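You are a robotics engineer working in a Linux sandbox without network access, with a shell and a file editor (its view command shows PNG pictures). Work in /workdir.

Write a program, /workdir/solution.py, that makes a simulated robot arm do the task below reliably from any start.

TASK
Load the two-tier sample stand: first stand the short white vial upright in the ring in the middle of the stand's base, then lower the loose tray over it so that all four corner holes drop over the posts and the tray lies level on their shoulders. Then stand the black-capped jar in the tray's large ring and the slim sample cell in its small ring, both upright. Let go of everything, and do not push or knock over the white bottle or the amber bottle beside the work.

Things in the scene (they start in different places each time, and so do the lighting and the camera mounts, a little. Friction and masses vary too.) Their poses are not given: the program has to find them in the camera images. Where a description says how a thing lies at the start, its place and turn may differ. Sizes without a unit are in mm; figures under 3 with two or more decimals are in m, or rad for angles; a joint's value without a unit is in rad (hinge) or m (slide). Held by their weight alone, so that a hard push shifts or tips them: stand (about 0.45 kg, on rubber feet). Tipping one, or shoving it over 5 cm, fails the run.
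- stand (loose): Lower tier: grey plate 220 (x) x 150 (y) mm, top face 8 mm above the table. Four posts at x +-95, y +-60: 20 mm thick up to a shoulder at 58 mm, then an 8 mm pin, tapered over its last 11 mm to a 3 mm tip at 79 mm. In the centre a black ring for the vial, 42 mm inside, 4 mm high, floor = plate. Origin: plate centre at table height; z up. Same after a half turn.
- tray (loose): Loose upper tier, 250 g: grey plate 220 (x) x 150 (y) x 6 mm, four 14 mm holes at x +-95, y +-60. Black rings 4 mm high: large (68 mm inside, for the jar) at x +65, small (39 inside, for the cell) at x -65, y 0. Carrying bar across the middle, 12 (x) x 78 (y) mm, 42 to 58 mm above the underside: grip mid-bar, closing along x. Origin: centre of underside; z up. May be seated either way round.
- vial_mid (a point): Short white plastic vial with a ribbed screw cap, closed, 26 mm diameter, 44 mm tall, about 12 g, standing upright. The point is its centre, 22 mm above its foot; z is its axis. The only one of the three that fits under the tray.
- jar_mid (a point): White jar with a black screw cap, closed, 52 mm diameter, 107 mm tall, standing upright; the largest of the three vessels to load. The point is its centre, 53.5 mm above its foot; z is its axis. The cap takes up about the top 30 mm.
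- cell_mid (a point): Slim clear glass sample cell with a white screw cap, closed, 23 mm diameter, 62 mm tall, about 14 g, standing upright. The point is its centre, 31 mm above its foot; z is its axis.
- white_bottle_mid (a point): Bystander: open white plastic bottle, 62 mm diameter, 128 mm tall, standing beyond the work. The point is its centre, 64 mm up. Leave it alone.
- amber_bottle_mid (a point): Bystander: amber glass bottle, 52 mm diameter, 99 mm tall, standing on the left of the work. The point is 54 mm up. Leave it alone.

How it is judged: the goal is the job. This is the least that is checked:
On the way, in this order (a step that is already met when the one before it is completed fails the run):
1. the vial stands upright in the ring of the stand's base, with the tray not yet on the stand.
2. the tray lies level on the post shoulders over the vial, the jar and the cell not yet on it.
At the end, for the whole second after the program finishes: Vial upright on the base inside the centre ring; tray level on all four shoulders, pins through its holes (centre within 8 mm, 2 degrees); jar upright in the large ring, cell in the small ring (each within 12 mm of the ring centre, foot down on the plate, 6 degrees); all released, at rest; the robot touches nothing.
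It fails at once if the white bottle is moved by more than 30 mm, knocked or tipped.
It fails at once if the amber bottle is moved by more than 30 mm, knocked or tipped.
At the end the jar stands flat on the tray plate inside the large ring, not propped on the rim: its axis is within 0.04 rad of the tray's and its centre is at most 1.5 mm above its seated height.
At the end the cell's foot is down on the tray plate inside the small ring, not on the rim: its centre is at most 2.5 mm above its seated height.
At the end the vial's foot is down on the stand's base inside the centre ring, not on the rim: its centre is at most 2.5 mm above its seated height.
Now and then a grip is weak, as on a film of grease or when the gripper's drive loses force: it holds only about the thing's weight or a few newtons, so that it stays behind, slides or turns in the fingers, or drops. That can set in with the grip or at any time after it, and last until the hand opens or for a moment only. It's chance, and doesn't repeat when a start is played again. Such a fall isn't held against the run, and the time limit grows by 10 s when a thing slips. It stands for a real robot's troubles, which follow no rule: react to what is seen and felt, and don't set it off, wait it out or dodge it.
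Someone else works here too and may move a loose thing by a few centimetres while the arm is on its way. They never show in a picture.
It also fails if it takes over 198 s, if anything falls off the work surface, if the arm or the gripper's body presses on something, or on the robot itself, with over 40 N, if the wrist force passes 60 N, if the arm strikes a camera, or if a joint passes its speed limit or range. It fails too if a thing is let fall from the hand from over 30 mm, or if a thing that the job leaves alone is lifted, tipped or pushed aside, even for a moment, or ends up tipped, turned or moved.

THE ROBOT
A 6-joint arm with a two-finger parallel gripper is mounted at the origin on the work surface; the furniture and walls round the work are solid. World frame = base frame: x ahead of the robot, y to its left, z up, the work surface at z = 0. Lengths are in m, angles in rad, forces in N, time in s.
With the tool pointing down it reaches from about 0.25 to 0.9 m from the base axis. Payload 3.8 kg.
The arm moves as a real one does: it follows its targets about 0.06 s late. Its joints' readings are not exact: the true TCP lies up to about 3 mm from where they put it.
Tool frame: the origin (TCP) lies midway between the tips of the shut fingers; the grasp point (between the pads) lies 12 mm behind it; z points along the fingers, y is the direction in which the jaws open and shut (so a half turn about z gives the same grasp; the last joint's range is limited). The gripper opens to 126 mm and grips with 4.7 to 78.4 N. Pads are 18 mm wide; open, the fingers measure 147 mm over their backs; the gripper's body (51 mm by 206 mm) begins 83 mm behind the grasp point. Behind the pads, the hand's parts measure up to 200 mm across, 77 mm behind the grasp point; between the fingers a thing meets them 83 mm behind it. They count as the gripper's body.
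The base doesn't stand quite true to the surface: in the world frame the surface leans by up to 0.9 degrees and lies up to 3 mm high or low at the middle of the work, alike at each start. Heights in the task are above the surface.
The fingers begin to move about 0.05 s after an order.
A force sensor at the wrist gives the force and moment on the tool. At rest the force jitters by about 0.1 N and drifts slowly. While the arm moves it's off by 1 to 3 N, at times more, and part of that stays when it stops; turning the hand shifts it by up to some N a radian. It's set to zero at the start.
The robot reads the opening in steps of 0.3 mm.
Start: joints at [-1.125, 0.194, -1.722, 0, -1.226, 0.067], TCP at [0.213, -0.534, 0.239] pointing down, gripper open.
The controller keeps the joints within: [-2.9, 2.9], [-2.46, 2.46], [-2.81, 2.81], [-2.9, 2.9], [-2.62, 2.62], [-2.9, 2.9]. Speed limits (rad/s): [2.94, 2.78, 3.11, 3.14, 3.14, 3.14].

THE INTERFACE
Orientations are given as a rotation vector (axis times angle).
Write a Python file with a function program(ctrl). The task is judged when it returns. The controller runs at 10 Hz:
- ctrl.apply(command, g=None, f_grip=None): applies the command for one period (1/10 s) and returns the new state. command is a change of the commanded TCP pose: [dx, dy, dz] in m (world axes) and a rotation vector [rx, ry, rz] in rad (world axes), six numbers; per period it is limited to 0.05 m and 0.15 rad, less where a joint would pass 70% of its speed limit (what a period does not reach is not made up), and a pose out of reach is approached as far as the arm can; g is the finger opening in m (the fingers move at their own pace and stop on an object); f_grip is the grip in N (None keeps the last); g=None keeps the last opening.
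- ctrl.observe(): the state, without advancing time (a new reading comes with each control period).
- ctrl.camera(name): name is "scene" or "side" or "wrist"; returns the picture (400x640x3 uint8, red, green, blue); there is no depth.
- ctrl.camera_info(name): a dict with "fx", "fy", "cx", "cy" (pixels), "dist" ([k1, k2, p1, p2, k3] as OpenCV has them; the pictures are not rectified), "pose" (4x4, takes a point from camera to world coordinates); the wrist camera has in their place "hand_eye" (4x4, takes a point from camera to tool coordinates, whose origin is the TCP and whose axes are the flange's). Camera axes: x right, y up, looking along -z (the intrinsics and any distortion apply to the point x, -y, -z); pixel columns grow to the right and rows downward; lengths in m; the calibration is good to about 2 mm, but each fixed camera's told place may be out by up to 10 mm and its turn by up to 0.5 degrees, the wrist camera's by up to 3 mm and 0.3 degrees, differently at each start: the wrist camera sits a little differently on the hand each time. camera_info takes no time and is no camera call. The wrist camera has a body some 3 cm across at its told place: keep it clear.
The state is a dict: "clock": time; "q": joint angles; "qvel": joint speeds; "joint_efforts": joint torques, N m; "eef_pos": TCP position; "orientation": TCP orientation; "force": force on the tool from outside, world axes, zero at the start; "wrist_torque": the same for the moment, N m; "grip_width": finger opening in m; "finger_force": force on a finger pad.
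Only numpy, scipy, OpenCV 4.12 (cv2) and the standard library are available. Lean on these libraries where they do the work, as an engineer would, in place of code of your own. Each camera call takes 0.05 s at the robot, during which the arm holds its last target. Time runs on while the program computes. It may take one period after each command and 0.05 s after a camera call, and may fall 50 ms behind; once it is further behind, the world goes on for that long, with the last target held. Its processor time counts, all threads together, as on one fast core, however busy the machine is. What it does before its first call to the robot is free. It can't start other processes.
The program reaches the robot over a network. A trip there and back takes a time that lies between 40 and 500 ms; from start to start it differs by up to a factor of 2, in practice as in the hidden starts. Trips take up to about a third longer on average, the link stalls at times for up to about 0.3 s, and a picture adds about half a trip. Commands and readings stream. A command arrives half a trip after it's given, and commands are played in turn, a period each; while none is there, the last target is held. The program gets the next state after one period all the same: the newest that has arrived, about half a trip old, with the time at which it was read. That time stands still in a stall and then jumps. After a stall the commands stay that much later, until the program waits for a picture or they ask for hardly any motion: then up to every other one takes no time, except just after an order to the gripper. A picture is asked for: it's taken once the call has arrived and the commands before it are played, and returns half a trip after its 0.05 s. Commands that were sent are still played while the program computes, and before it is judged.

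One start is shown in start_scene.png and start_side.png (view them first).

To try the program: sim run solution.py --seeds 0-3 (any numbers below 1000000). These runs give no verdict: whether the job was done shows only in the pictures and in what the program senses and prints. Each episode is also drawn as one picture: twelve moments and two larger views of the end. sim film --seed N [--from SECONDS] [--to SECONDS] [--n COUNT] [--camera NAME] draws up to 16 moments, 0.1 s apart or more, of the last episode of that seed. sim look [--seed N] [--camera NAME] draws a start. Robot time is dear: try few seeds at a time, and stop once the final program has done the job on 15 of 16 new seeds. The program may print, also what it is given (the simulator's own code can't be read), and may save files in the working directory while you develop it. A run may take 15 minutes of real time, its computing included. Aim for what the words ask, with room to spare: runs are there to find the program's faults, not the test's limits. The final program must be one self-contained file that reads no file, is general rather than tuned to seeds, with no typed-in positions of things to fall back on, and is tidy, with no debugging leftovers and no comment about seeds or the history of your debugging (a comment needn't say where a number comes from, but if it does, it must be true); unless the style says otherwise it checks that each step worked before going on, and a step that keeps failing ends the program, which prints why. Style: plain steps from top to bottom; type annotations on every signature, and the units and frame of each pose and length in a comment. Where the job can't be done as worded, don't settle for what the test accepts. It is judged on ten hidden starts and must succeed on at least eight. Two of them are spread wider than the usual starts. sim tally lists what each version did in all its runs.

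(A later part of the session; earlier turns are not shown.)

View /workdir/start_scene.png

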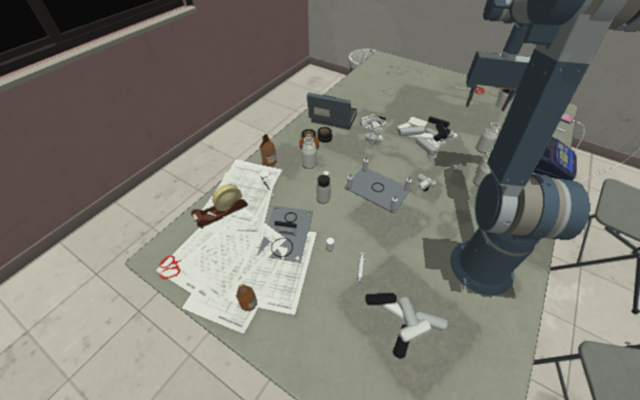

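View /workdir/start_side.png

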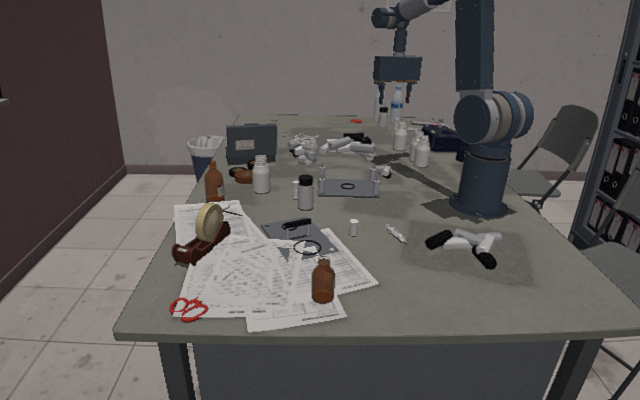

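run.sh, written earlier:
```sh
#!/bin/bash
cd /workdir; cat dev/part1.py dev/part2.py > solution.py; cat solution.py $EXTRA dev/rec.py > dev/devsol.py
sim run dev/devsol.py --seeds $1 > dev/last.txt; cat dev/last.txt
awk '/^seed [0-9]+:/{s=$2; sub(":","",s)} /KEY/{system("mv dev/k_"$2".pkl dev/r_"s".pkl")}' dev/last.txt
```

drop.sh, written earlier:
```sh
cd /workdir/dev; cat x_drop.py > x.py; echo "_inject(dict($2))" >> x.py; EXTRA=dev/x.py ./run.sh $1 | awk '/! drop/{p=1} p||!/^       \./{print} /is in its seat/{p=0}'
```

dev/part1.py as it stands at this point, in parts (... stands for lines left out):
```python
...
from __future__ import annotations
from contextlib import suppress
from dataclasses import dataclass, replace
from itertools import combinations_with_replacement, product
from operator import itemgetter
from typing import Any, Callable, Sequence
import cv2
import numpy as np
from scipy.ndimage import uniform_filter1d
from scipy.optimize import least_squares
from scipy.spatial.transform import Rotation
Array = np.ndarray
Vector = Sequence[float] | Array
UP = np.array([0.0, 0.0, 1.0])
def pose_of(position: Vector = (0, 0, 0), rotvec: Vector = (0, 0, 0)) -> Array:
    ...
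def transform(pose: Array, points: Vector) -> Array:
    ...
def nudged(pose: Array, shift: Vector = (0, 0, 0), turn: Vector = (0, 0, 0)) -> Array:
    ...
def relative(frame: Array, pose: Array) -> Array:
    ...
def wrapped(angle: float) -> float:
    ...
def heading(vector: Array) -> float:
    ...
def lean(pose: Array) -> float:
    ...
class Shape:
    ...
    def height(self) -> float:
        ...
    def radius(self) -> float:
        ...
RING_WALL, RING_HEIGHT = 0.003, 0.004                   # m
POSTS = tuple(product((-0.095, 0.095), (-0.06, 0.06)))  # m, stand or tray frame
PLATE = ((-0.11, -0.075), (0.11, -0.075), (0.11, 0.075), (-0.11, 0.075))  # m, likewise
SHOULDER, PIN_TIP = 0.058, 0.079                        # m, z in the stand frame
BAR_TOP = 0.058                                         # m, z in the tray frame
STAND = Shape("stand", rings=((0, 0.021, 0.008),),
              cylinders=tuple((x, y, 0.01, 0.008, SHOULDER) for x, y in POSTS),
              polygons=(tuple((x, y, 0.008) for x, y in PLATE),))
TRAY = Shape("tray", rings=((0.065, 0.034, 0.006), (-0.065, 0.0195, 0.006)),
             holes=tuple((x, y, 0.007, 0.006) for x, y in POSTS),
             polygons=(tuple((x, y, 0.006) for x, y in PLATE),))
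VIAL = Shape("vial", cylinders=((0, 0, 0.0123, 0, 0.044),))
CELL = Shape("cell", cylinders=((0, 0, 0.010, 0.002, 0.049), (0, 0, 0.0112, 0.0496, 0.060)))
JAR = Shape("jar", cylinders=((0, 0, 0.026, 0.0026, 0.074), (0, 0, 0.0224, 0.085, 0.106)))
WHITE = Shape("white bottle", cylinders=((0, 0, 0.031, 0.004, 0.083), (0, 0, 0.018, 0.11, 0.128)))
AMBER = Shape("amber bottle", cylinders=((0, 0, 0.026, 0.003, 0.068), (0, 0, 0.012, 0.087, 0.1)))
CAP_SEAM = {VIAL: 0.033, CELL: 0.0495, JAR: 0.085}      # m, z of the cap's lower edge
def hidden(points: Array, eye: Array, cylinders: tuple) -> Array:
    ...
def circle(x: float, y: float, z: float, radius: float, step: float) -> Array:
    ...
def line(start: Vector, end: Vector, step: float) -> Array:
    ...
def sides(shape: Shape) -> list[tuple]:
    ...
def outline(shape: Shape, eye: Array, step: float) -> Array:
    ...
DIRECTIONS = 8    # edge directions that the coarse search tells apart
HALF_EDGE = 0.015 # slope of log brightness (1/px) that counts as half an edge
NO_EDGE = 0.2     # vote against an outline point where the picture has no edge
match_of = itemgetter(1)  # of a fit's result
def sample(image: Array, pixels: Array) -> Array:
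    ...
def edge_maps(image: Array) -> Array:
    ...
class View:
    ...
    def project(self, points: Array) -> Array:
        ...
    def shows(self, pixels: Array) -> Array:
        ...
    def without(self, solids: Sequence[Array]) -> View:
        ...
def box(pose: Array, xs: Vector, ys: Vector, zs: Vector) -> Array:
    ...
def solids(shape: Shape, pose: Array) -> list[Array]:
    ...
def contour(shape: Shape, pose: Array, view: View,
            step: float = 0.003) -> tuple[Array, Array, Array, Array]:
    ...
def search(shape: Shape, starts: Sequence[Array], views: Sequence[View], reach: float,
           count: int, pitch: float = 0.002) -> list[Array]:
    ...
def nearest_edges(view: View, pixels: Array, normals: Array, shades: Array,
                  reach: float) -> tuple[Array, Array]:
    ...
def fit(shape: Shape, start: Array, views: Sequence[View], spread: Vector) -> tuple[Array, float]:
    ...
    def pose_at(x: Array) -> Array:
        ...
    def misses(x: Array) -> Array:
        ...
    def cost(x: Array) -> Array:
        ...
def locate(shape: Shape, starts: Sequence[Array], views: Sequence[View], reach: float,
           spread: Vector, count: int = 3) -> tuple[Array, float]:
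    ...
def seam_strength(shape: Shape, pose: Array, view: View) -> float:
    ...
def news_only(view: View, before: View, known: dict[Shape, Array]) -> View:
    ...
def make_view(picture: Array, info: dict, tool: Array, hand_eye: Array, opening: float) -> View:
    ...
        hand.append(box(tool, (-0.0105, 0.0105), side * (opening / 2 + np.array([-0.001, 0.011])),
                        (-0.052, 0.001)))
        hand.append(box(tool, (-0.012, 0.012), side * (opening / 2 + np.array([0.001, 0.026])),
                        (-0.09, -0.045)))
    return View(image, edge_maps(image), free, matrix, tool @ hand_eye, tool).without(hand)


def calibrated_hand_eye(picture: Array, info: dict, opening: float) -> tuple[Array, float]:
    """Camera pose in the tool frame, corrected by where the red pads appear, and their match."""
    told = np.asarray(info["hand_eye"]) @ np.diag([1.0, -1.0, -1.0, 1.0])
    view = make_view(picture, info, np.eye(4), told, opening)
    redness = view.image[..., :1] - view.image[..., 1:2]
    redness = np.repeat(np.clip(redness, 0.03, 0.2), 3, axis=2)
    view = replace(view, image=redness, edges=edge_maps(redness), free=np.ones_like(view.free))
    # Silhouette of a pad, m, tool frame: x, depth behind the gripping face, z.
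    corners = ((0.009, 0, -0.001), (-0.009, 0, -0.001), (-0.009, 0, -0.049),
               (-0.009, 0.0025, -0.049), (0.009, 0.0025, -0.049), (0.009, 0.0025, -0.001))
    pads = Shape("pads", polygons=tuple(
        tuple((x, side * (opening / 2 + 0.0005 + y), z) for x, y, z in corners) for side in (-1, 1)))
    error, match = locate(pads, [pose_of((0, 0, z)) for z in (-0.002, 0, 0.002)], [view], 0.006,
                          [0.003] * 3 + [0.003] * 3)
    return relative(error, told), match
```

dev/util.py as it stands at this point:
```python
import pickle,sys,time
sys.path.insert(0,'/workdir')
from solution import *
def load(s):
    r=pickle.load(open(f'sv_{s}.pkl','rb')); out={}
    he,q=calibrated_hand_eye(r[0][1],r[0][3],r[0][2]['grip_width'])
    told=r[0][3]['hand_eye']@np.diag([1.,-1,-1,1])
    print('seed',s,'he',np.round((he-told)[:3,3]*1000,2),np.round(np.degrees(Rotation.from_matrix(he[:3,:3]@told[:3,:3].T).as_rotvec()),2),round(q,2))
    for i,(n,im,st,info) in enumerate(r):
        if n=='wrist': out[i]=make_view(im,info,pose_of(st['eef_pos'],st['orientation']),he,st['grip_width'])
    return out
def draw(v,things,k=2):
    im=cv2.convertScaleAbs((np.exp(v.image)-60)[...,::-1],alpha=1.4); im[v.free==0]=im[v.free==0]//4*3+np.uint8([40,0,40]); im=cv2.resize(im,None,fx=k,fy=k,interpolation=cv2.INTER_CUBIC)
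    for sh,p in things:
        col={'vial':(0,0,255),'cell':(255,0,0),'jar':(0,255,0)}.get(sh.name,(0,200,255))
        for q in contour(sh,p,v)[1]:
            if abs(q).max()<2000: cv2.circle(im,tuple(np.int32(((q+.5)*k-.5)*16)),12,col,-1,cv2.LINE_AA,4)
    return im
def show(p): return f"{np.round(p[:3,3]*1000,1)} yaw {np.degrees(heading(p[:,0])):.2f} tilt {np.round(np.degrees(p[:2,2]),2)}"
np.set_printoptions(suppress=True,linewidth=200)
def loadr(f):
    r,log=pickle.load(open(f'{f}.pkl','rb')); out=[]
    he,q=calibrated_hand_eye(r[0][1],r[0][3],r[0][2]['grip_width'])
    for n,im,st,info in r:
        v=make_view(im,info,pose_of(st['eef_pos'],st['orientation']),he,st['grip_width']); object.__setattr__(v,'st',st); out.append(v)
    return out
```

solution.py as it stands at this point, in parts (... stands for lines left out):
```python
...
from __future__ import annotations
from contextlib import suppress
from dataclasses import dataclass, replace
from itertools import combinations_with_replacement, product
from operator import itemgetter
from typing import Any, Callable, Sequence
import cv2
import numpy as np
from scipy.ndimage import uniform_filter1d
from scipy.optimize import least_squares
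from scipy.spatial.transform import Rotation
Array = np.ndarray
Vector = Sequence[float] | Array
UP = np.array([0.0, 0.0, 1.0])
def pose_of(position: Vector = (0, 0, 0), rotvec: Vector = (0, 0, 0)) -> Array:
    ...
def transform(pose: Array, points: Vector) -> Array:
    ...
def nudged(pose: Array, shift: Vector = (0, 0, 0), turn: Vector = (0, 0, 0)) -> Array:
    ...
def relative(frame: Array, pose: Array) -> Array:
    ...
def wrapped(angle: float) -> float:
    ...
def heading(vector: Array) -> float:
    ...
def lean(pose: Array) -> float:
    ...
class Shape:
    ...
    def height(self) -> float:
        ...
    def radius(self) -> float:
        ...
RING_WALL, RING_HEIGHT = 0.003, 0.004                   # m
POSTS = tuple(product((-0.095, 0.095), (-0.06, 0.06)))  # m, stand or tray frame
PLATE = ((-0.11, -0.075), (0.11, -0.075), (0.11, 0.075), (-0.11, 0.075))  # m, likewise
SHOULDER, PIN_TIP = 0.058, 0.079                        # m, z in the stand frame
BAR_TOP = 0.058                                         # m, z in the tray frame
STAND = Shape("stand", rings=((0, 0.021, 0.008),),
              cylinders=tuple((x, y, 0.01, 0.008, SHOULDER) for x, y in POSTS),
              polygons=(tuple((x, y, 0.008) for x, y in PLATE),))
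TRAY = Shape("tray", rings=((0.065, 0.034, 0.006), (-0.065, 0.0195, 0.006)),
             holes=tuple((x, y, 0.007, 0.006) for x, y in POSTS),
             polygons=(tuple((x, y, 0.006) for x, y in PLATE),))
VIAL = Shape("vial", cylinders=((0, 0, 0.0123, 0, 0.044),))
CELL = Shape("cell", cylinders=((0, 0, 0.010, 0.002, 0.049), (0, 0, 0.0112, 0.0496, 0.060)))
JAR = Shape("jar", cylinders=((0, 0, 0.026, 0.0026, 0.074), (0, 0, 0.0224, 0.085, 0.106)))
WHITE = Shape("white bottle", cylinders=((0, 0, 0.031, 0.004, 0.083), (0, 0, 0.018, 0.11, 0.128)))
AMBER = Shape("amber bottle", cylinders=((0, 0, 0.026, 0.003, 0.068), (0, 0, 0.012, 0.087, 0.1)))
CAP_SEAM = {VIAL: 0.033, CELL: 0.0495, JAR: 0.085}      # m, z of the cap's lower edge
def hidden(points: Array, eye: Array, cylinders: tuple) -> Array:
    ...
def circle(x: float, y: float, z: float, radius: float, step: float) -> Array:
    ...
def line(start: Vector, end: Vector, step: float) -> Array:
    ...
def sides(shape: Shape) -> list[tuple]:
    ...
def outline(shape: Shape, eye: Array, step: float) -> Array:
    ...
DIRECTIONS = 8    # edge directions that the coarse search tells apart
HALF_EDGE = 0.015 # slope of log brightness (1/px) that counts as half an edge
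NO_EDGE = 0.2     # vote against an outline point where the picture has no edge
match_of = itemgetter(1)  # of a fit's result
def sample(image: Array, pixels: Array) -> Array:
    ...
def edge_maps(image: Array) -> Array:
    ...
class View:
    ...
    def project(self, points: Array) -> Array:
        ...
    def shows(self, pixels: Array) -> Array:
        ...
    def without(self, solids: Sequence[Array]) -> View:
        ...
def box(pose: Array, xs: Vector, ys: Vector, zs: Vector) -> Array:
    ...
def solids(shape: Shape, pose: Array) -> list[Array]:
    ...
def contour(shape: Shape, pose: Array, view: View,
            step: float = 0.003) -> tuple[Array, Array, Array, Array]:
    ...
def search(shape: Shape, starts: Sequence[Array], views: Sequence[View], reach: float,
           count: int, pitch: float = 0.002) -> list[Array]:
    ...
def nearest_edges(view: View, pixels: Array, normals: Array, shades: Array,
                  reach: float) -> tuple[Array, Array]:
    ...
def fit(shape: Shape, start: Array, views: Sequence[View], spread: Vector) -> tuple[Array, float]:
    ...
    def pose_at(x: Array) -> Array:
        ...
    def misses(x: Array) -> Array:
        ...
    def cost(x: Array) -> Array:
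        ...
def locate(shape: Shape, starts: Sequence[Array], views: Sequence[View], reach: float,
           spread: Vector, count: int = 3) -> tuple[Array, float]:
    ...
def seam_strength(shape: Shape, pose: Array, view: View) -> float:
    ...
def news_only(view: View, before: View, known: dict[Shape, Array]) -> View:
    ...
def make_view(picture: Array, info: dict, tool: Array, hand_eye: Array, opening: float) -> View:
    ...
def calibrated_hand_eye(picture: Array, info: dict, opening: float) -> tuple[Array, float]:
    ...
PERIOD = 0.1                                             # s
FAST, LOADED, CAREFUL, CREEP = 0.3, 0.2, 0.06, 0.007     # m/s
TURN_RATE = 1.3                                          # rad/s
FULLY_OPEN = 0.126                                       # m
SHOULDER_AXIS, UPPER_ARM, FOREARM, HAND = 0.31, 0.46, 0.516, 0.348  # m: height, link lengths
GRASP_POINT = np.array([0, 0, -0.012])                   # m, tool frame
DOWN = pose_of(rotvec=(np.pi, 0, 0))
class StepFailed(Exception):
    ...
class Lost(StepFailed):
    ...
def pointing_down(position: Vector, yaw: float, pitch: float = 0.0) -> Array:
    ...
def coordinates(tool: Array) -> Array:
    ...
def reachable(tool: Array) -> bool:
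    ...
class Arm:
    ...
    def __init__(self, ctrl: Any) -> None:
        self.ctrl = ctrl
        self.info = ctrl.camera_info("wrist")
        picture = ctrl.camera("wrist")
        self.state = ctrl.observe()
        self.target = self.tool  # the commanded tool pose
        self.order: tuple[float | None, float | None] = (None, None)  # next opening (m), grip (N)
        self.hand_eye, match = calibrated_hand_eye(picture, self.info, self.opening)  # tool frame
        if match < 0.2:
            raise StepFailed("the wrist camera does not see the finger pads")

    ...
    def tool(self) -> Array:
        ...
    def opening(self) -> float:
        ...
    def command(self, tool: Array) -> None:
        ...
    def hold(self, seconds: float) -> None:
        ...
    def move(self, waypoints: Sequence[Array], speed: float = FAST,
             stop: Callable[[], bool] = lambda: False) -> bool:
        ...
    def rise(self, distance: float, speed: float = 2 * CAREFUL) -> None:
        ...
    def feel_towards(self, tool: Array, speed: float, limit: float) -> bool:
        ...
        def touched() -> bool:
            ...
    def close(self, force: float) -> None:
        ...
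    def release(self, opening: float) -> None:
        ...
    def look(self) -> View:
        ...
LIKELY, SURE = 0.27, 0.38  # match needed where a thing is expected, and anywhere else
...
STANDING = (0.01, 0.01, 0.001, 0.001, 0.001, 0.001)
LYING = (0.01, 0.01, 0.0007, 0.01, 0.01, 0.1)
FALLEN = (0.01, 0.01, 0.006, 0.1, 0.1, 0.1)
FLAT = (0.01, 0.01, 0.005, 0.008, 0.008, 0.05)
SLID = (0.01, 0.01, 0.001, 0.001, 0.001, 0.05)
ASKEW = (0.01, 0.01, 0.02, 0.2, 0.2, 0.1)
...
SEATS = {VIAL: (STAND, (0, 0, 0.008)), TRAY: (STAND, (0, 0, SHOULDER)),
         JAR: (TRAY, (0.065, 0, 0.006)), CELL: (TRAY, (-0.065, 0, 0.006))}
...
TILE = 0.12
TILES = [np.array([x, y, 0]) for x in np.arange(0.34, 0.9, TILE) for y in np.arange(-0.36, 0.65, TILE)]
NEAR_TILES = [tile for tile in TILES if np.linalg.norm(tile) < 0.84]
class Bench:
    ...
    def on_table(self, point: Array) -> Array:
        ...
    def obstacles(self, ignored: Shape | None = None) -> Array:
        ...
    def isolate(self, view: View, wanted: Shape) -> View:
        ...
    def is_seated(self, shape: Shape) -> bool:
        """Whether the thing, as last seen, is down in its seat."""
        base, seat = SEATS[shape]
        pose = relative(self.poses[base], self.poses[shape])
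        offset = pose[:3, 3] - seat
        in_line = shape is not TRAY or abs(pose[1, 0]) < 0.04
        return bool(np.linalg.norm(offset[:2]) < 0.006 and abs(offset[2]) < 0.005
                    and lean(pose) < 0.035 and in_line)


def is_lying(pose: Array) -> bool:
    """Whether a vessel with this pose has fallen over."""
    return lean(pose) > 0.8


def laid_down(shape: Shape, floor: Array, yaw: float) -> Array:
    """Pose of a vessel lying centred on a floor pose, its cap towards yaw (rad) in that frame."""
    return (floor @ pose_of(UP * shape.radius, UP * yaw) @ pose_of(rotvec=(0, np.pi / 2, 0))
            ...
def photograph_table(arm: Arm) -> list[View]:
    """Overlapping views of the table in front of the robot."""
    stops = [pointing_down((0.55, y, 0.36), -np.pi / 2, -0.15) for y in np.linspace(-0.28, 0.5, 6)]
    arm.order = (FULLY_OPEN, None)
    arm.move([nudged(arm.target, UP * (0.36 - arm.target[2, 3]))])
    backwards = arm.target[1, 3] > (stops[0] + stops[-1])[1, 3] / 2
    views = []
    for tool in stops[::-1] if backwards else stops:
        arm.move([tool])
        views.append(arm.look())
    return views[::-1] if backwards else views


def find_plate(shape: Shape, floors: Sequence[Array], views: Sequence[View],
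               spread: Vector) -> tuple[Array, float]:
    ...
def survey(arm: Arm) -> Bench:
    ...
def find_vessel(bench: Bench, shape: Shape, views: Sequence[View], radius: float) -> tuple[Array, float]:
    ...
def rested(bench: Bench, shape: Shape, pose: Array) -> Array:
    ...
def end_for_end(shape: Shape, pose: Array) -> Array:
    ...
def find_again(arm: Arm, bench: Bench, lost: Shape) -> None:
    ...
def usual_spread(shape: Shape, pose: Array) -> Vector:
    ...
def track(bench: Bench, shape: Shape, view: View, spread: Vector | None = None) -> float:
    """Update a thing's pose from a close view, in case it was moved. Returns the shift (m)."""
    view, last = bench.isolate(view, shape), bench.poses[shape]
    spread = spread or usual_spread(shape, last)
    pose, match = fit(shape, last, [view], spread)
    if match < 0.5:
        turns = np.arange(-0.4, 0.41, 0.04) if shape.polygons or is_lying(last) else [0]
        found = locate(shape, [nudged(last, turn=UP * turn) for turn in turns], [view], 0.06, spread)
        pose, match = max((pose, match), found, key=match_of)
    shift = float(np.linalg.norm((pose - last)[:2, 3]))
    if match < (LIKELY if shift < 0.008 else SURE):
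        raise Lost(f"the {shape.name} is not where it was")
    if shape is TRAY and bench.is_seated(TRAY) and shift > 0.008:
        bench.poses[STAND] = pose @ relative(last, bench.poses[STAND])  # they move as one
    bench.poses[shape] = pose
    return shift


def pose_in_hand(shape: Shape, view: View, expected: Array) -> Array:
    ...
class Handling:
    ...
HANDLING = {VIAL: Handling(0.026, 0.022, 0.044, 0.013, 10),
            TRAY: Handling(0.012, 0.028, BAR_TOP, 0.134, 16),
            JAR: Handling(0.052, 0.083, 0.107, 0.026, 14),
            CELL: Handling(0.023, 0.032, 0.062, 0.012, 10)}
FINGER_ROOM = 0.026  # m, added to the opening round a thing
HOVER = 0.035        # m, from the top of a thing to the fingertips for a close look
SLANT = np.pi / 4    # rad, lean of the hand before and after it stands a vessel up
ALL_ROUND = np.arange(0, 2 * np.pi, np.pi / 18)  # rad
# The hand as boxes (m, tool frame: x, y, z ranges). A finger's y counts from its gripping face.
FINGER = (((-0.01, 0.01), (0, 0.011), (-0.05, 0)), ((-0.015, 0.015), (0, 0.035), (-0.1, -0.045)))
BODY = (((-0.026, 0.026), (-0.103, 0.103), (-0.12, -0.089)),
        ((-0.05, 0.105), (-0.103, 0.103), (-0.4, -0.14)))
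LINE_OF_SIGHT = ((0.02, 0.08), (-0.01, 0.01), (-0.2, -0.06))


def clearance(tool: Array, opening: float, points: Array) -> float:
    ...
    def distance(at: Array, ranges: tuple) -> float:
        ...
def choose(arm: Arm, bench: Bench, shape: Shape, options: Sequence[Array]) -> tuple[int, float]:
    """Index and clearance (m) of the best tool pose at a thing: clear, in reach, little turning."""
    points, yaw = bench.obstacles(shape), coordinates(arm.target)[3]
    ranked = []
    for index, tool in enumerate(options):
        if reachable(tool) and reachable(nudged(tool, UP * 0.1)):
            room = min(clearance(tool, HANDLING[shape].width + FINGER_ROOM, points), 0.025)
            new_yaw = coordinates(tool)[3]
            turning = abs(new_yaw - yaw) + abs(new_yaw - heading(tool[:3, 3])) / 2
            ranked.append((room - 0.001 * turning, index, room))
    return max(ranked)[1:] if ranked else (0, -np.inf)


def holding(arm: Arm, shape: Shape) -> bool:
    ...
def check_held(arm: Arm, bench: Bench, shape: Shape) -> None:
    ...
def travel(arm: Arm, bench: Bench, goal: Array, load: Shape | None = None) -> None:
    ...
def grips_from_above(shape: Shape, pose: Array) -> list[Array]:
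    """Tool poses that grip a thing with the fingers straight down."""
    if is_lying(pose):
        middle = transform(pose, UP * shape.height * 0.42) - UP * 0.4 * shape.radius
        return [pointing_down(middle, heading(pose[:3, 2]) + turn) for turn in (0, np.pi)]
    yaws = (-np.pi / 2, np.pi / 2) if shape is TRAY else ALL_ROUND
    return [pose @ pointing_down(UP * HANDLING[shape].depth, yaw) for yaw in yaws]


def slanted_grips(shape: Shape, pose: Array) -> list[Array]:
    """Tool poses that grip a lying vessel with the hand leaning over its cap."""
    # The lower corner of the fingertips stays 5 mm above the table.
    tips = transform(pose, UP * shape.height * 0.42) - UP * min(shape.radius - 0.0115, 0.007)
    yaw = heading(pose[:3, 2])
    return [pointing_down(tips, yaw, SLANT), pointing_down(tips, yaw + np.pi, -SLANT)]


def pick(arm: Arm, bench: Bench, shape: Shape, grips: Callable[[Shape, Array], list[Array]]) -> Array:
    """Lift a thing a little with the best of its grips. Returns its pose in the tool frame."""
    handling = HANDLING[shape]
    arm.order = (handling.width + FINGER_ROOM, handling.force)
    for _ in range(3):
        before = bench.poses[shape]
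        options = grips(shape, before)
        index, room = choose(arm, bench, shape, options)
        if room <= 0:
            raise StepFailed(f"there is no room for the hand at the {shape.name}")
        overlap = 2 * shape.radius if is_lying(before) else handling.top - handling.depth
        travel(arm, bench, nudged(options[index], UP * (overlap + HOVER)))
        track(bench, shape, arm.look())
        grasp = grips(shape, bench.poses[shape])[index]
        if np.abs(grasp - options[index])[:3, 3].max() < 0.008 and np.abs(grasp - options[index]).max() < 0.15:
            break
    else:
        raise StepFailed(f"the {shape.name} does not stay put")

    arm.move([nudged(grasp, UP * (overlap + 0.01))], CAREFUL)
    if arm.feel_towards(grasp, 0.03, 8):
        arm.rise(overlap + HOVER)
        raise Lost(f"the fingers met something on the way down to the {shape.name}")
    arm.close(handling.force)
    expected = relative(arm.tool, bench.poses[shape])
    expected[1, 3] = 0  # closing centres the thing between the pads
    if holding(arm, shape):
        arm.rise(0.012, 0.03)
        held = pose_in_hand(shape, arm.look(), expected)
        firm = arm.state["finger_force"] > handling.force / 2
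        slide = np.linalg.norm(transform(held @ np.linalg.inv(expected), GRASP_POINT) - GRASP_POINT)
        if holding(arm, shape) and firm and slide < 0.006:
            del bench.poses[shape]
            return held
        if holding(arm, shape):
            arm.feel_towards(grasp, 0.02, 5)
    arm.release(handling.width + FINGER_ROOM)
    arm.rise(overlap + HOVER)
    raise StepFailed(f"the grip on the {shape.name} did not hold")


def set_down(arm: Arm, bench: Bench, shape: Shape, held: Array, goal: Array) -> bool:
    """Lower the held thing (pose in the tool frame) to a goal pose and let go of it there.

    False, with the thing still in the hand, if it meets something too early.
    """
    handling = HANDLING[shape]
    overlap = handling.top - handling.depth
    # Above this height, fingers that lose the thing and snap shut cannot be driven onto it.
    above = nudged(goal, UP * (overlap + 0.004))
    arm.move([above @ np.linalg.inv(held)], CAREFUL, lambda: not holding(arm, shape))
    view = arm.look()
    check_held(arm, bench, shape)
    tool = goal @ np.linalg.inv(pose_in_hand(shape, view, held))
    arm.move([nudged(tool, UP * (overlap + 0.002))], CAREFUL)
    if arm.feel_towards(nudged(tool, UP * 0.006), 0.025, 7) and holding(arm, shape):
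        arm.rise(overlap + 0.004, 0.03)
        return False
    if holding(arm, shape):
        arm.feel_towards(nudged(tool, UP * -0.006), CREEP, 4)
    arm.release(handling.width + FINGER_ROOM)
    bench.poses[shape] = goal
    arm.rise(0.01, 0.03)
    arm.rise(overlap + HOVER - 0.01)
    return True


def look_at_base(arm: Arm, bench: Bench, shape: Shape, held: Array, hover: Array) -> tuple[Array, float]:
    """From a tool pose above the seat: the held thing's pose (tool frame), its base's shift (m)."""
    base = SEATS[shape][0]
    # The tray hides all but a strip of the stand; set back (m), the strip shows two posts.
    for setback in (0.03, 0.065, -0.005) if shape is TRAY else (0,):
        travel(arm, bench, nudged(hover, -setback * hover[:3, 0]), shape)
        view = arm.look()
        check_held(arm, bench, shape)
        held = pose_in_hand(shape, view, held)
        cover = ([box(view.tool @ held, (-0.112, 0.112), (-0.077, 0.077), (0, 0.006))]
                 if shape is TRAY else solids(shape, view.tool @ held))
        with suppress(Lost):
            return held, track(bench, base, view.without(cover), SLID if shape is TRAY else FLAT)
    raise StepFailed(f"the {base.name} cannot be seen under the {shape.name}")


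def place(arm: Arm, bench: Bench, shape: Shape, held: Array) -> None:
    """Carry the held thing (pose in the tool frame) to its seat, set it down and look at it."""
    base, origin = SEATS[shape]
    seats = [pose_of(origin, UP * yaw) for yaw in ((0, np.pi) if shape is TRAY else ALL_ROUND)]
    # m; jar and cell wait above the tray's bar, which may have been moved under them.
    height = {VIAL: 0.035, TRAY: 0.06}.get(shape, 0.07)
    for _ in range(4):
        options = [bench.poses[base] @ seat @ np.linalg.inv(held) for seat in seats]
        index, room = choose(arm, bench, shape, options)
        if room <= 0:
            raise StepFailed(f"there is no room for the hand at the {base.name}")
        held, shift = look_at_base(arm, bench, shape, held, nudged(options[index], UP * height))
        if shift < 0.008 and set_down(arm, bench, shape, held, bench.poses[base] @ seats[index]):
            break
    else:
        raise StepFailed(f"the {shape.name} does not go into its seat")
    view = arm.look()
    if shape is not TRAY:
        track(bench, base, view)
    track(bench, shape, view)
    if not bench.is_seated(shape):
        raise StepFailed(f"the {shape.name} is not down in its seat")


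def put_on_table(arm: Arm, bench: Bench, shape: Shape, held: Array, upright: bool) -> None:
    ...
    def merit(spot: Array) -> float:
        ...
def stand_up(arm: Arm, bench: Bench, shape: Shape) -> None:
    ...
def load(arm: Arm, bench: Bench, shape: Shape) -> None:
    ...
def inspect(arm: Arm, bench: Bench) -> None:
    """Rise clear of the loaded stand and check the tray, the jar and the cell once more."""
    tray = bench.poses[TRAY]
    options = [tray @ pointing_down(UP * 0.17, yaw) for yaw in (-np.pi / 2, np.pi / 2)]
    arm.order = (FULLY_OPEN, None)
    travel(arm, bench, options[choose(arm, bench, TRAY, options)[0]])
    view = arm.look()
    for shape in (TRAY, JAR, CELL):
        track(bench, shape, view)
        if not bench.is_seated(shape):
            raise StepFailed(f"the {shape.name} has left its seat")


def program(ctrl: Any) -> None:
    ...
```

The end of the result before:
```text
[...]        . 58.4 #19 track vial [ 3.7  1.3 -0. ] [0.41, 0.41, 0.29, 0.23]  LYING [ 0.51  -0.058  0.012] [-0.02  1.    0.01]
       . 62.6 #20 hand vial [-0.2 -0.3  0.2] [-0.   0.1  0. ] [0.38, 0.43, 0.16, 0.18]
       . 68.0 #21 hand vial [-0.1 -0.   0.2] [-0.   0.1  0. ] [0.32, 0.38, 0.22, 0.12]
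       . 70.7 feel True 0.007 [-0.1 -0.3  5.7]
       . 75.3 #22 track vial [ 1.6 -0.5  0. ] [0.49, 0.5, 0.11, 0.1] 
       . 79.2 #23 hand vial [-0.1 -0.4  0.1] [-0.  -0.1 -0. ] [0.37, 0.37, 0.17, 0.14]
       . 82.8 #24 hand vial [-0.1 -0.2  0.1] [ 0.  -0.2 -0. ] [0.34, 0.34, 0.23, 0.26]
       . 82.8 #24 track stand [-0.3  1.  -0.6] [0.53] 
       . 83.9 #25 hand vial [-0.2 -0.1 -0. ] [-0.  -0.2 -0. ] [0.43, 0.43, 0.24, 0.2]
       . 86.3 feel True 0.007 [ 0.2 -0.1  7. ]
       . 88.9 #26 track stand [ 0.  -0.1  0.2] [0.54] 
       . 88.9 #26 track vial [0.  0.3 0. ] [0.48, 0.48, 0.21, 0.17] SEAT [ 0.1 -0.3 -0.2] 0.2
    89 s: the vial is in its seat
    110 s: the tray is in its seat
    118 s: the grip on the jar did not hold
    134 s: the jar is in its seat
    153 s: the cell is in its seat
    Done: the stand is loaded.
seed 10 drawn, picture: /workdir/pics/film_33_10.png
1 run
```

```bash
cd /workdir/dev; cp r_9.pkl d_9.pkl; python3 -c "
import cv2,numpy as np,pickle
ims=[]
for s,I in ((9,(31,29,23)),(10,(15,17,19)),(7,(16,29,31))):
  p,l=pickle.load(open(f'r_{s}.pkl','rb'))
  ims.append(np.hstack([cv2.convertScaleAbs(p[i][1][...,::-1],alpha=1.3) for i in I]))
cv2.imwrite('t.png',np.vstack(ims))"
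```

View /workdir/dev/t.png

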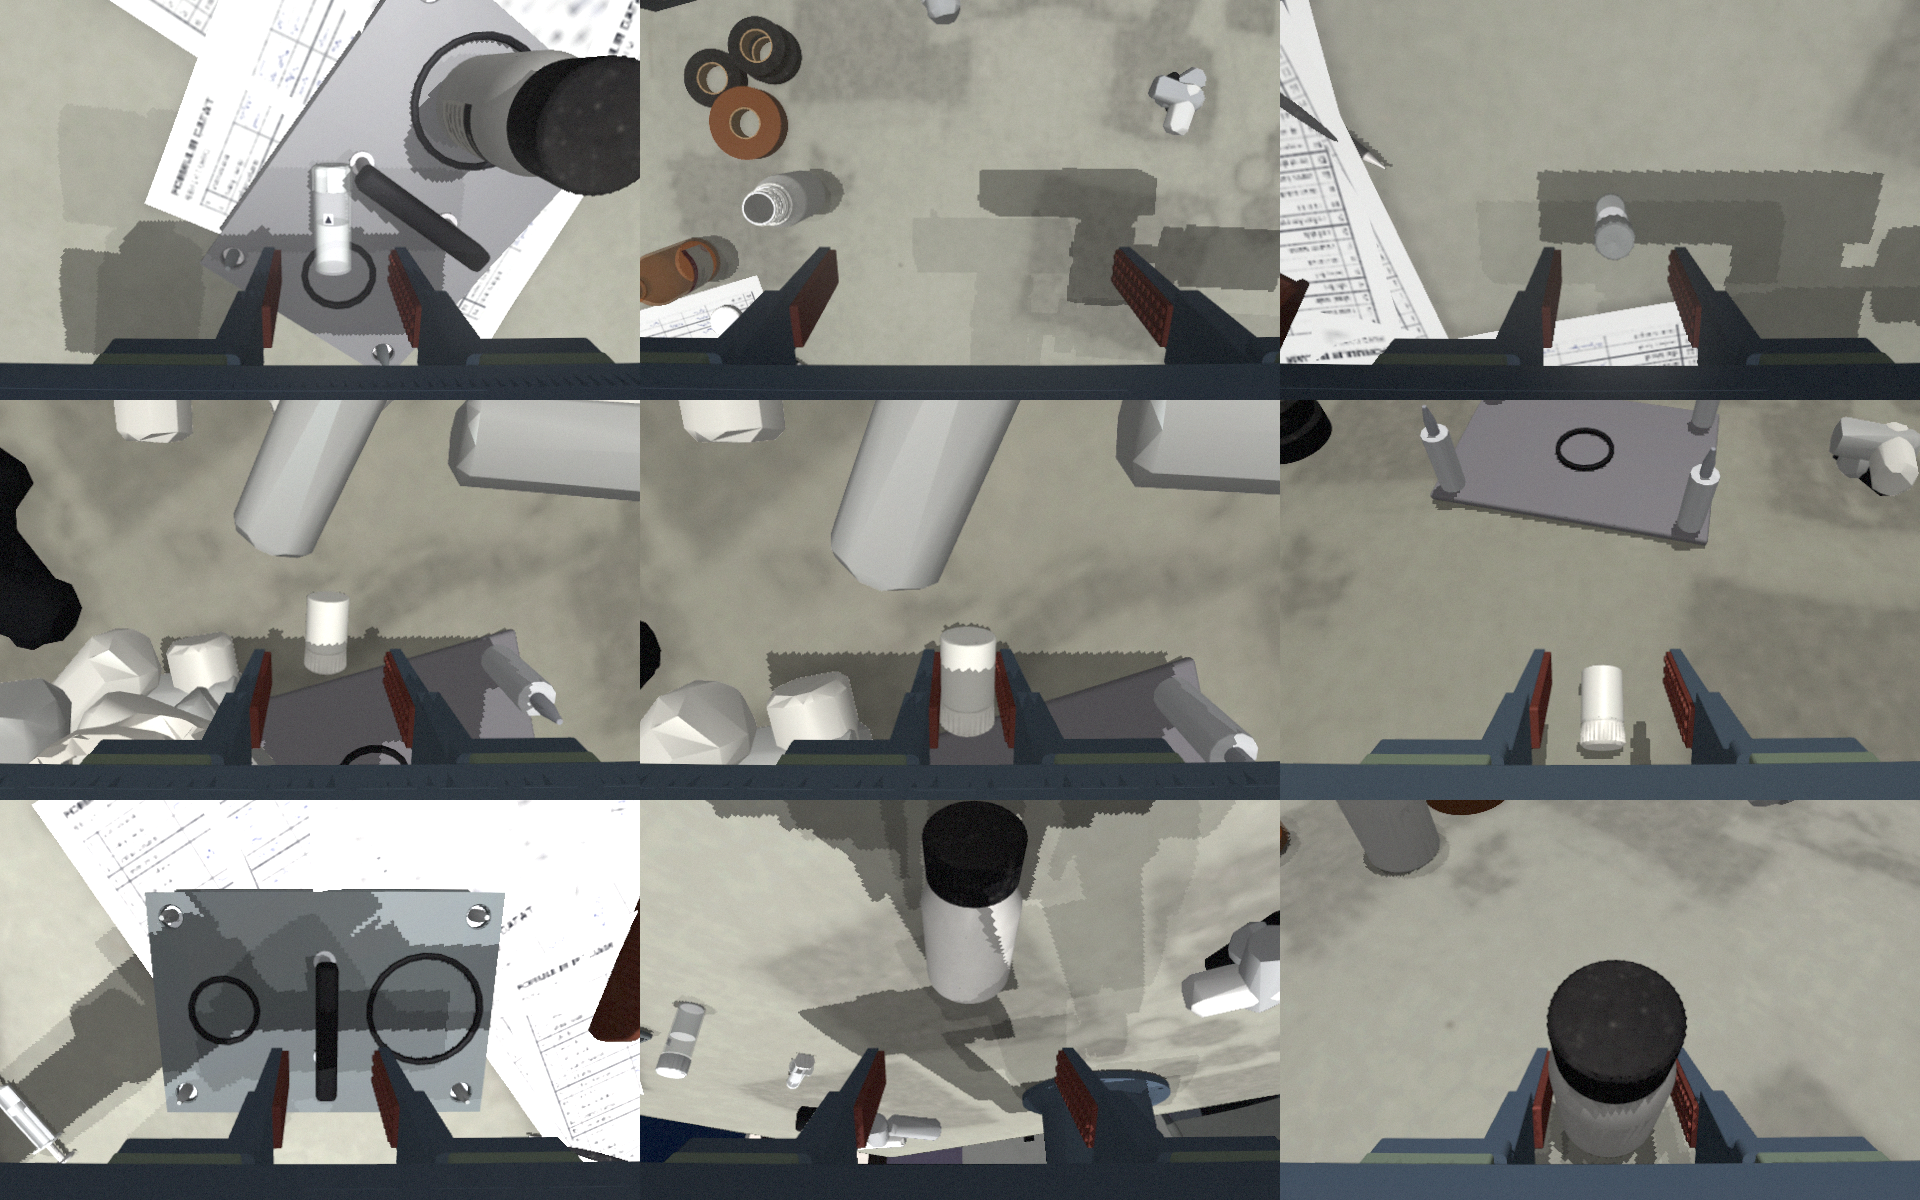

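```bash
cd /workdir/dev; python3 - <<'E'
s=open('part2.py').read()
def rep(a,b):
    global s
    assert s.count(a)==1,(s.count(a),a); s=s.replace(a,b)
rep("""        middle = transform(pose, UP * shape.height * 0.42) - UP * 0.4 * shape.radius
        return [pointing_down(middle, heading(pose[:3, 2]) + turn) for turn in (0, np.pi)]
""","""        # Off the middle (m) or leaning a little (rad), the hand can get past close neighbours.
        return [pointing_down(transform(pose, UP * (0.45 * shape.height + along))
                              + UP * (0.009 * abs(pitch) - 0.4 * shape.radius),
                              heading(pose[:3, 2]) + turn, pitch)
                for pitch, along, turn in product((0, -0.35, 0.35), (0, -0.014, 0.016), (0, np.pi))]
""")
rep('"""Tool poses that grip a thing with the fingers straight down."""','"""Tool poses that grip a thing with the fingers pointing down, the preferred ones first."""')
rep("tips = transform(pose, UP * shape.height * 0.42)","tips = transform(pose, UP * 0.45 * shape.height)")
rep("""            room = min(clearance(tool, HANDLING[shape].width + FINGER_ROOM, points), 0.025)
            new_yaw = coordinates(tool)[3]
""","""            room = min(clearance(tool, HANDLING[shape].width + FINGER_ROOM, points), 0.025)
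            new_yaw, pitch = coordinates(tool)[3:5]
""")
rep("ranked.append((room - 0.001 * turning, index, room))","ranked.append((room - 0.001 * turning - 0.02 * abs(pitch) - 1e-5 * index, index, room))")
rep("((-0.015, 0.015), (0, 0.035), (-0.1, -0.045)))","((-0.012, 0.012), (0, 0.028), (-0.1, -0.045)))")
rep("""        return bool(np.linalg.norm(offset[:2]) < 0.006 and""","""        return bool(np.linalg.norm(offset[:2]) < 0.007 and""")
rep("""    if shape is TRAY and bench.is_seated(TRAY) and shift > 0.008:
        bench.poses[STAND] = pose @ relative(last, bench.poses[STAND])  # they move as one
    bench.poses[shape] = pose
    return shift
""","""    if shape in (STAND, TRAY) and shift > 0.008 and shape in (assembly := bench.assembly()):
        for part in assembly:  # they have moved as one
            bench.poses[part] = pose @ relative(last, bench.poses[part])
    bench.poses[shape] = pose
    return shift


def look_for(arm: Arm, bench: Bench, *shapes: Shape) -> View:
    \"\"\"Track things from here or, failing that, from higher up, where the shadows differ.\"\"\"
    with suppress(Lost):
        view = arm.look()
        for shape in shapes:
            track(bench, shape, view)
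        return view
    arm.rise(0.07)
    view = arm.look()
    for shape in shapes:
        track(bench, shape, view)
    return view
""")
rep("""

def is_lying(""","""
    def assembly(self) -> list[Shape]:
        \"\"\"The stand and the things that are seated on it.\"\"\"
        parts = [STAND]
        for shape, (base, _) in SEATS.items():
            if base in parts and shape in self.poses and self.is_seated(shape):
                parts.append(shape)
        return parts


def is_lying(""")
rep("        track(bench, shape, arm.look())\n        grasp","        look_for(arm, bench, shape)\n        grasp")
rep("""    view = arm.look()
    if shape is not TRAY:
        track(bench, base, view)
    track(bench, shape, view)
""","""    look_for(arm, bench, *((shape,) if shape is TRAY else (base, shape)))
""")
rep("""    view = arm.look()
    track(bench, shape, view)
    ways""","""    view = look_for(arm, bench, shape)
    ways""")
rep("""    arm.order = (FULLY_OPEN, None)
    travel(arm, bench, options[choose(arm, bench, TRAY, options)[0]])
    view = arm.look()
    for shape in (TRAY, JAR, CELL):
        track(bench, shape, view)
""","""    travel(arm, bench, options[choose(arm, bench, TRAY, options)[0]])
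    look_for(arm, bench, TRAY, JAR, CELL)
    for shape in (TRAY, JAR, CELL):
""")
rep("""    arm.order = (FULLY_OPEN, None)
    arm.move([nudged(arm.target, UP * (0.36 - arm.target[2, 3]))])
""","""    arm.rise(0.36 - arm.target[2, 3], FAST)
    arm.order = (FULLY_OPEN, None)
""")
rep("""    above = nudged(goal, UP * (overlap + 0.004))
    arm.move([above @ np.linalg.inv(held)], CAREFUL, lambda: not holding(arm, shape))
""","""    above = nudged(goal, UP * (overlap + 0.004)) @ np.linalg.inv(held)
    in_line = nudged(above, UP * max((arm.target - above)[2, 3], 0))
    arm.move([in_line, above], CAREFUL, lambda: not holding(arm, shape))
""")
rep("""    # m; jar and cell wait above the tray's bar, which may have been moved under them.
    height = {VIAL: 0.035, TRAY: 0.06}.get(shape, 0.07)
    for _ in range(4):
""","""    for _ in range(4):
        # Wait above all that is near the seat, as the base may have been moved (m).
        seat = transform(bench.poses[base], origin)
        offsets = bench.obstacles() - seat
        near = np.linalg.norm(offsets[:, :2], axis=1) < HANDLING[shape].reach + 0.07
        height = max(offsets[near, 2].max(initial=0) + 0.015, 0.06 if shape is TRAY else 0.035)
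""")
rep("@ seat @ np.linalg.inv(held) for seat in seats]","@ turned @ np.linalg.inv(held) for turned in seats]")
rep("""        self.hand_eye, match = calibrated_hand_eye(picture, self.info, self.opening)  # tool frame
        if match < 0.2:
            raise StepFailed("the wrist camera does not see the finger pads")
""","""        self.hand_eye = calibrated_hand_eye(picture, self.info, self.opening)  # tool frame
""")
open('part2.py','w').write(s)
s=open('part1.py').read()
rep("opening: float) -> tuple[Array, float]:\n    \"\"\"Camera pose in the tool frame, corrected by where the red pads appear, and their match.","opening: float) -> Array:\n    \"\"\"Camera pose in the tool frame, corrected by where the red pads appear at an opening (m).")
rep("    return relative(error, told), match","    return relative(error, told) if match > 0.2 else told")
open('part1.py','w').write(s)
E
sed -i 's/he,q=calibrated_hand_eye/he=calibrated_hand_eye/' util.py
cat > x_shift.py <<'E'

# development only: spoil the believed pose of things, as if they had been moved
def _inject():
    g=globals(); f_place,f_pick=place,pick; rng=np.random.default_rng(); done=set()
    def spoil(bench,shape):
        a=rng.uniform(0,6.28); d=.04*np.array([np.cos(a),np.sin(a),0]); t=rng.uniform(-.25,.25); last=bench.poses[shape]; new=nudged(last,d,UP*t)
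        for p in (bench.assembly() if shape in bench.assembly() else [shape]): bench.poses[p]=new@relative(last,bench.poses[p])
        print('   ! spoil',shape.name,np.round(last[:3,:3].T@d,3),round(t,2))
    def pl(arm,bench,shape,held):
        if ('p',shape) not in done: done.add(('p',shape)); spoil(bench,SEATS[shape][0])
        return f_place(arm,bench,shape,held)
    def pk(arm,bench,shape,grips):
        if shape is TRAY and shape not in done: done.add(shape); spoil(bench,shape)
        return f_pick(arm,bench,shape,grips)
    g.update(place=pl,pick=pk)
_inject()
E
bash drop.sh 9 cell=.93; EXTRA=dev/x_shift.py ./run.sh 11,12 | grep -v -e "hand " -e locate
```

```text
seed 9: ran (101.34 s, 7.17 s of it while the program computed)
  peaks (forces smoothed over 0.04 s; joint_speed as a share of its limit): {'wrist_N': 17.69, 'joint_speed': 0.38}; upsets: ['vial was moved 22 mm at 16.6 s']
  printed:
    KEY 190871
    32 s: the vial is in its seat
    51 s: the tray is in its seat
    68 s: the jar is in its seat
       ! drop cell [0.503 0.335 0.222]
    78 s: the cell slipped out of the fingers
       . 90.5 again [0.65, 0.55, 0.22, 0.37, 0.32, 0.28, 0.29, 0.27, 0.26, 0.28, 0.26] [0.511 0.374 0.078] [0.38 0.92 0.06]
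       . 94.8 #31 track cell [-1.1 -3.4 -0. ] [0.32, 0.38, 0.28, 0.26]  LYING [0.51  0.371 0.078] [0.38 0.92 0.06]
       . seam 0.061
       . seam 0.031
    95 s: there is no room for the hand at the cell
       . 96.5 #32 track cell [-0.2  0.4  0. ] [0.39, 0.38, 0.23, 0.31]  LYING [0.509 0.372 0.078] [0.38 0.92 0.06]
       . seam 0.061
       . seam 0.038
    96 s: there is no room for the hand at the cell
       . 98.3 #33 track cell [0.2 0.1 0. ] [0.37, 0.37, 0.3, 0.23]  LYING [0.51  0.372 0.078] [0.38 0.93 0.06]
       . seam 0.063
       . seam 0.043
    98 s: there is no room for the hand at the cell
       . 100.0 #34 track cell [-0.1 -0.   0. ] [0.39, 0.39, 0.31, 0.24]  LYING [0.51  0.372 0.078] [0.38 0.92 0.06]
       . seam 0.05
       . seam 0.036
    100 s: there is no room for the hand at the cell
    Stopped: the cell could not be loaded in five tries
seed 9 drawn, picture: /workdir/pics/film_34_9.png
1 run
seed 11: ran (108.56 s, 6.91 s of it while the program computed)
  peaks (forces smoothed over 0.04 s; joint_speed as a share of its limit): {'wrist_N': 18.45, 'joint_speed': 0.39}
  printed:
    KEY 183343
       . 18.2 #7 track vial [ 0.5  0.6 -0. ] [0.37, 0.37, 0.2, 0.12] 
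       ! spoil stand [0.003 0.04  0.   ] -0.08
       . 27.0 #9 track stand [15.6 37.4  0.8] [0.04, 0.38, 0.2, 0.2] 
       . 29.0 #10 track stand [0.2 0.5 0.4] [0.56] 
       . 32.5 feel True 0.007 [ 0.2 -0.1  6.5]
       . 35.1 #12 track stand [-0.2 -0.2  0.2] [0.59] 
       . 35.1 #12 track vial [ 0.1 -0.1  0.1] [0.52] SEAT [-0.3 -0.1 -0.1] 0.1
    35 s: the vial is in its seat
       ! spoil tray [-0.039 -0.007 -0.   ] 0.25
       . 38.6 #13 track tray [-30.8 -24.1   1.5] [0.07, 0.63, 0.35, 0.39] 
       . 39.9 #14 track tray [0.8 0.1 1.1] [0.64] 
    47 s: the grip on the tray did not hold
       . 48.1 #16 track tray [-0.2  0.2 -0.9] [0.63] 
       ! spoil stand [-0.034  0.022  0.   ] -0.07
       . 57.2 #18 track stand [-26.8  30.8   0. ] [0.05, 0.48, 0.32, 0.3] 
       . 58.6 #19 track stand [ 0.  -0.2 -0. ] [0.54] 
       . 63.6 feel True 0.007 [0.2 0.1 7. ]
       . 66.3 #21 track tray [-0.   0.9  0.9] [0.72] SEAT [ 0.3 -0.9  0.9] 0.2
    66 s: the tray is in its seat
       . 68.0 #22 track jar [ 0.7  0.6 -0.2] [0.62] 
       ! spoil tray [ 0.023 -0.033 -0.   ] -0.17
       . 74.8 #24 track tray [ 12.4 -38.5  -0.2] [0.04, 0.73, 0.73, 0.73] SEAT [ 0.3 -0.9  0.9] 0.2
       . 76.3 #25 track tray [ 0.3 -0.  -0.3] [0.73] SEAT [-0.  -0.9  0.6] 0.2
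       . 80.5 feel True 0.007 [0.1 0.1 5.5]
       . 83.2 #27 track tray [-0.   0.1 -0.2] [0.73] SEAT [ 0.1 -1.   0.4] 0.3
       . 83.2 #27 track jar [ 0.1 -0.9 -0.3] [0.65] SEAT [-0.4  1.  -0. ] 0.1
    83 s: the jar is in its seat
       . 86.0 #28 track cell [ 1.3 -0.2 -0. ] [0.47, 0.45, 0.15, 0.18] 
       ! spoil tray [ 0.031 -0.026 -0.   ] 0.07
       . 95.0 #30 track tray [ 23.2 -33.2   0.8] [0.04, 0.6, 0.61, 0.21] SEAT [ 0.1 -1.   0.4] 0.3
       . 97.2 #31 track tray [-0.   0.2 -0.3] [0.66] SEAT [ 0.1 -1.2  0.1] 0.3
       . 102.3 feel True 0.007 [0.2 0.2 2.1]
       . 104.9 #33 track tray [ 0.1  0.  -0.1] [0.62] SEAT [ 0.  -1.3  0. ] 0.3
       . 105.0 #33 track cell [ 1.6 -1.2 -0. ] [0.52] SEAT [-1.8  0.8  0.1] 0.0
    105 s: the cell is in its seat
       . 107.1 #34 track tray [-1.9 -0.  -0.6] [0.73] SEAT [ 1.8 -0.7 -0.5] 0.4
       . 107.1 #34 track jar [-1.5 -0.2 -0.2] [0.64] SEAT [-0.8  1.3  0.6] 0.1
       . 107.1 #34 track cell [-2.2 -0.2 -0. ] [0.51] SEAT [-1.5  1.   0.7] 0.1
    Done: the stand is loaded.
seed 12: ran (115.45 s, 6.73 s of it while the program computed)
  peaks (forces smoothed over 0.04 s; joint_speed as a share of its limit): {'wrist_N': 18.66, 'joint_speed': 0.45}
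  printed:
    KEY 212326
       . 19.7 #7 track vial [-3.   1.6  0. ] [0.4, 0.38, 0.17, 0.14] 
    26 s: the grip on the vial did not hold
       . 27.6 #9 track vial [ 0.1 -0.1  0. ] [0.38, 0.38, 0.15, 0.05] 
       ! spoil stand [-0.005 -0.04  -0.001] -0.02
       . 35.1 #11 track stand [-15.3 -34.8  -0.7] [0.04, 0.61, 0.34, 0.28] 
       . 37.2 #12 track stand [ 0.5  0.4 -0.1] [0.56] 
       . 41.0 feel True 0.007 [-0.3  0.2  4. ]
       . 43.5 #14 track stand [ 0.  -0.2  0.1] [0.58] 
       . 43.6 #14 track vial [-1.   0.9 -0.1] [0.44, 0.44, 0.11, 0.17] SEAT [ 1.2 -0.9 -0.2] 0.0
    44 s: the vial is in its seat
       ! spoil tray [ 0.026  0.03  -0.001] -0.07
       . 46.2 #15 track tray [-22.6 -30.4   1.1] [0.04, 0.71, 0.38, 0.35] 
       . 47.3 #16 track tray [-0.  -0.4 -0.3] [0.73] 
       ! spoil stand [ 0.028 -0.029 -0.   ] 0.12
       . 55.1 #18 track stand [0. 0. 0.] [0.07, 0.38, 0.15, 0.26] 
       . 56.6 #19 track stand [ 23.  -33.7   0.1] [0.06, 0.51, 0.36, 0.23] 
       . 57.9 #20 track stand [0.2 0.4 0.2] [0.5] 
       . 62.3 feel True 0.007 [ 0.2 -0.1  6.8]
       . 65.0 #22 track tray [ 0.1 -0.9  1. ] [0.74] SEAT [-0.2  0.9  1. ] 0.2
    65 s: the tray is in its seat
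       . 66.6 #23 track jar [-0.9  2.5 -0.4] [0.62] 
       ! spoil tray [ 0.028  0.028 -0.   ] -0.12
       . 73.6 #25 track tray [-32.8 -21.5  -0.4] [0.07, 0.73, 0.18, 0.24] SEAT [-0.2  0.9  1. ] 0.2
       . 75.1 #26 track tray [-0.6 -0.5  0.1] [0.75] SEAT [0.3 1.5 1.2] 0.3
       . 80.0 feel False 0.007 [-0.1 -0.1  0.5]
       . 82.6 #28 track tray [-0.   0.  -0.1] [0.76] SEAT [0.3 1.4 1.1] 0.3
       . 82.7 #28 track jar [-0.6  0.  -0.2] [0.58] SEAT [-0.6 -0.1 -0. ] 0.1
    83 s: the jar is in its seat
       . 86.3 #29 track cell [-1.7  2.2 -0.1] [0.45, 0.45, 0.13, 0.0] 
    93 s: the grip on the cell did not hold
       . 95.0 #31 track cell [-0.5 -0.4 -0. ] [0.41, 0.41, 0.31, 0.25] 
       ! spoil tray [ 0.028  0.029 -0.   ] 0.15
       . 102.8 #33 track tray [-32.1 -24.5  -0.1] [0.07, 0.7, 0.31, 0.7] SEAT [0.3 1.4 1.1] 0.3
       . 104.7 #34 track tray [ 0.1 -0.1 -0.1] [0.73] SEAT [0.2 1.5 1. ] 0.3
       . 109.2 feel True 0.007 [ 0.1 -0.   3.8]
       . 111.8 #36 track tray [0.  0.  0.1] [0.72] SEAT [0.2 1.5 1.1] 0.3
       . 111.9 #36 track cell [ 1.5 -1.  -0.1] [0.52] SEAT [ 1.7 -0.8 -0.1] 0.0
    112 s: the cell is in its seat
       . 114.0 #37 track tray [-1.3 -1.  -0.9] [0.77] SEAT [1.3 2.8 0.2] 0.3
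       . 114.0 #37 track jar [-1.6 -0.5 -0.2] [0.65] SEAT [-1.   0.7  0.5] 0.0
       . 114.0 #37 track cell [-0.7 -1.  -0. ] [0.53] SEAT [ 2.3 -0.8  0.8] 0.1
    Done: the stand is loaded.
seed 11 drawn, picture: /workdir/pics/film_36_11.png
seed 12 drawn, picture: /workdir/pics/film_36_12.png
2 run
```

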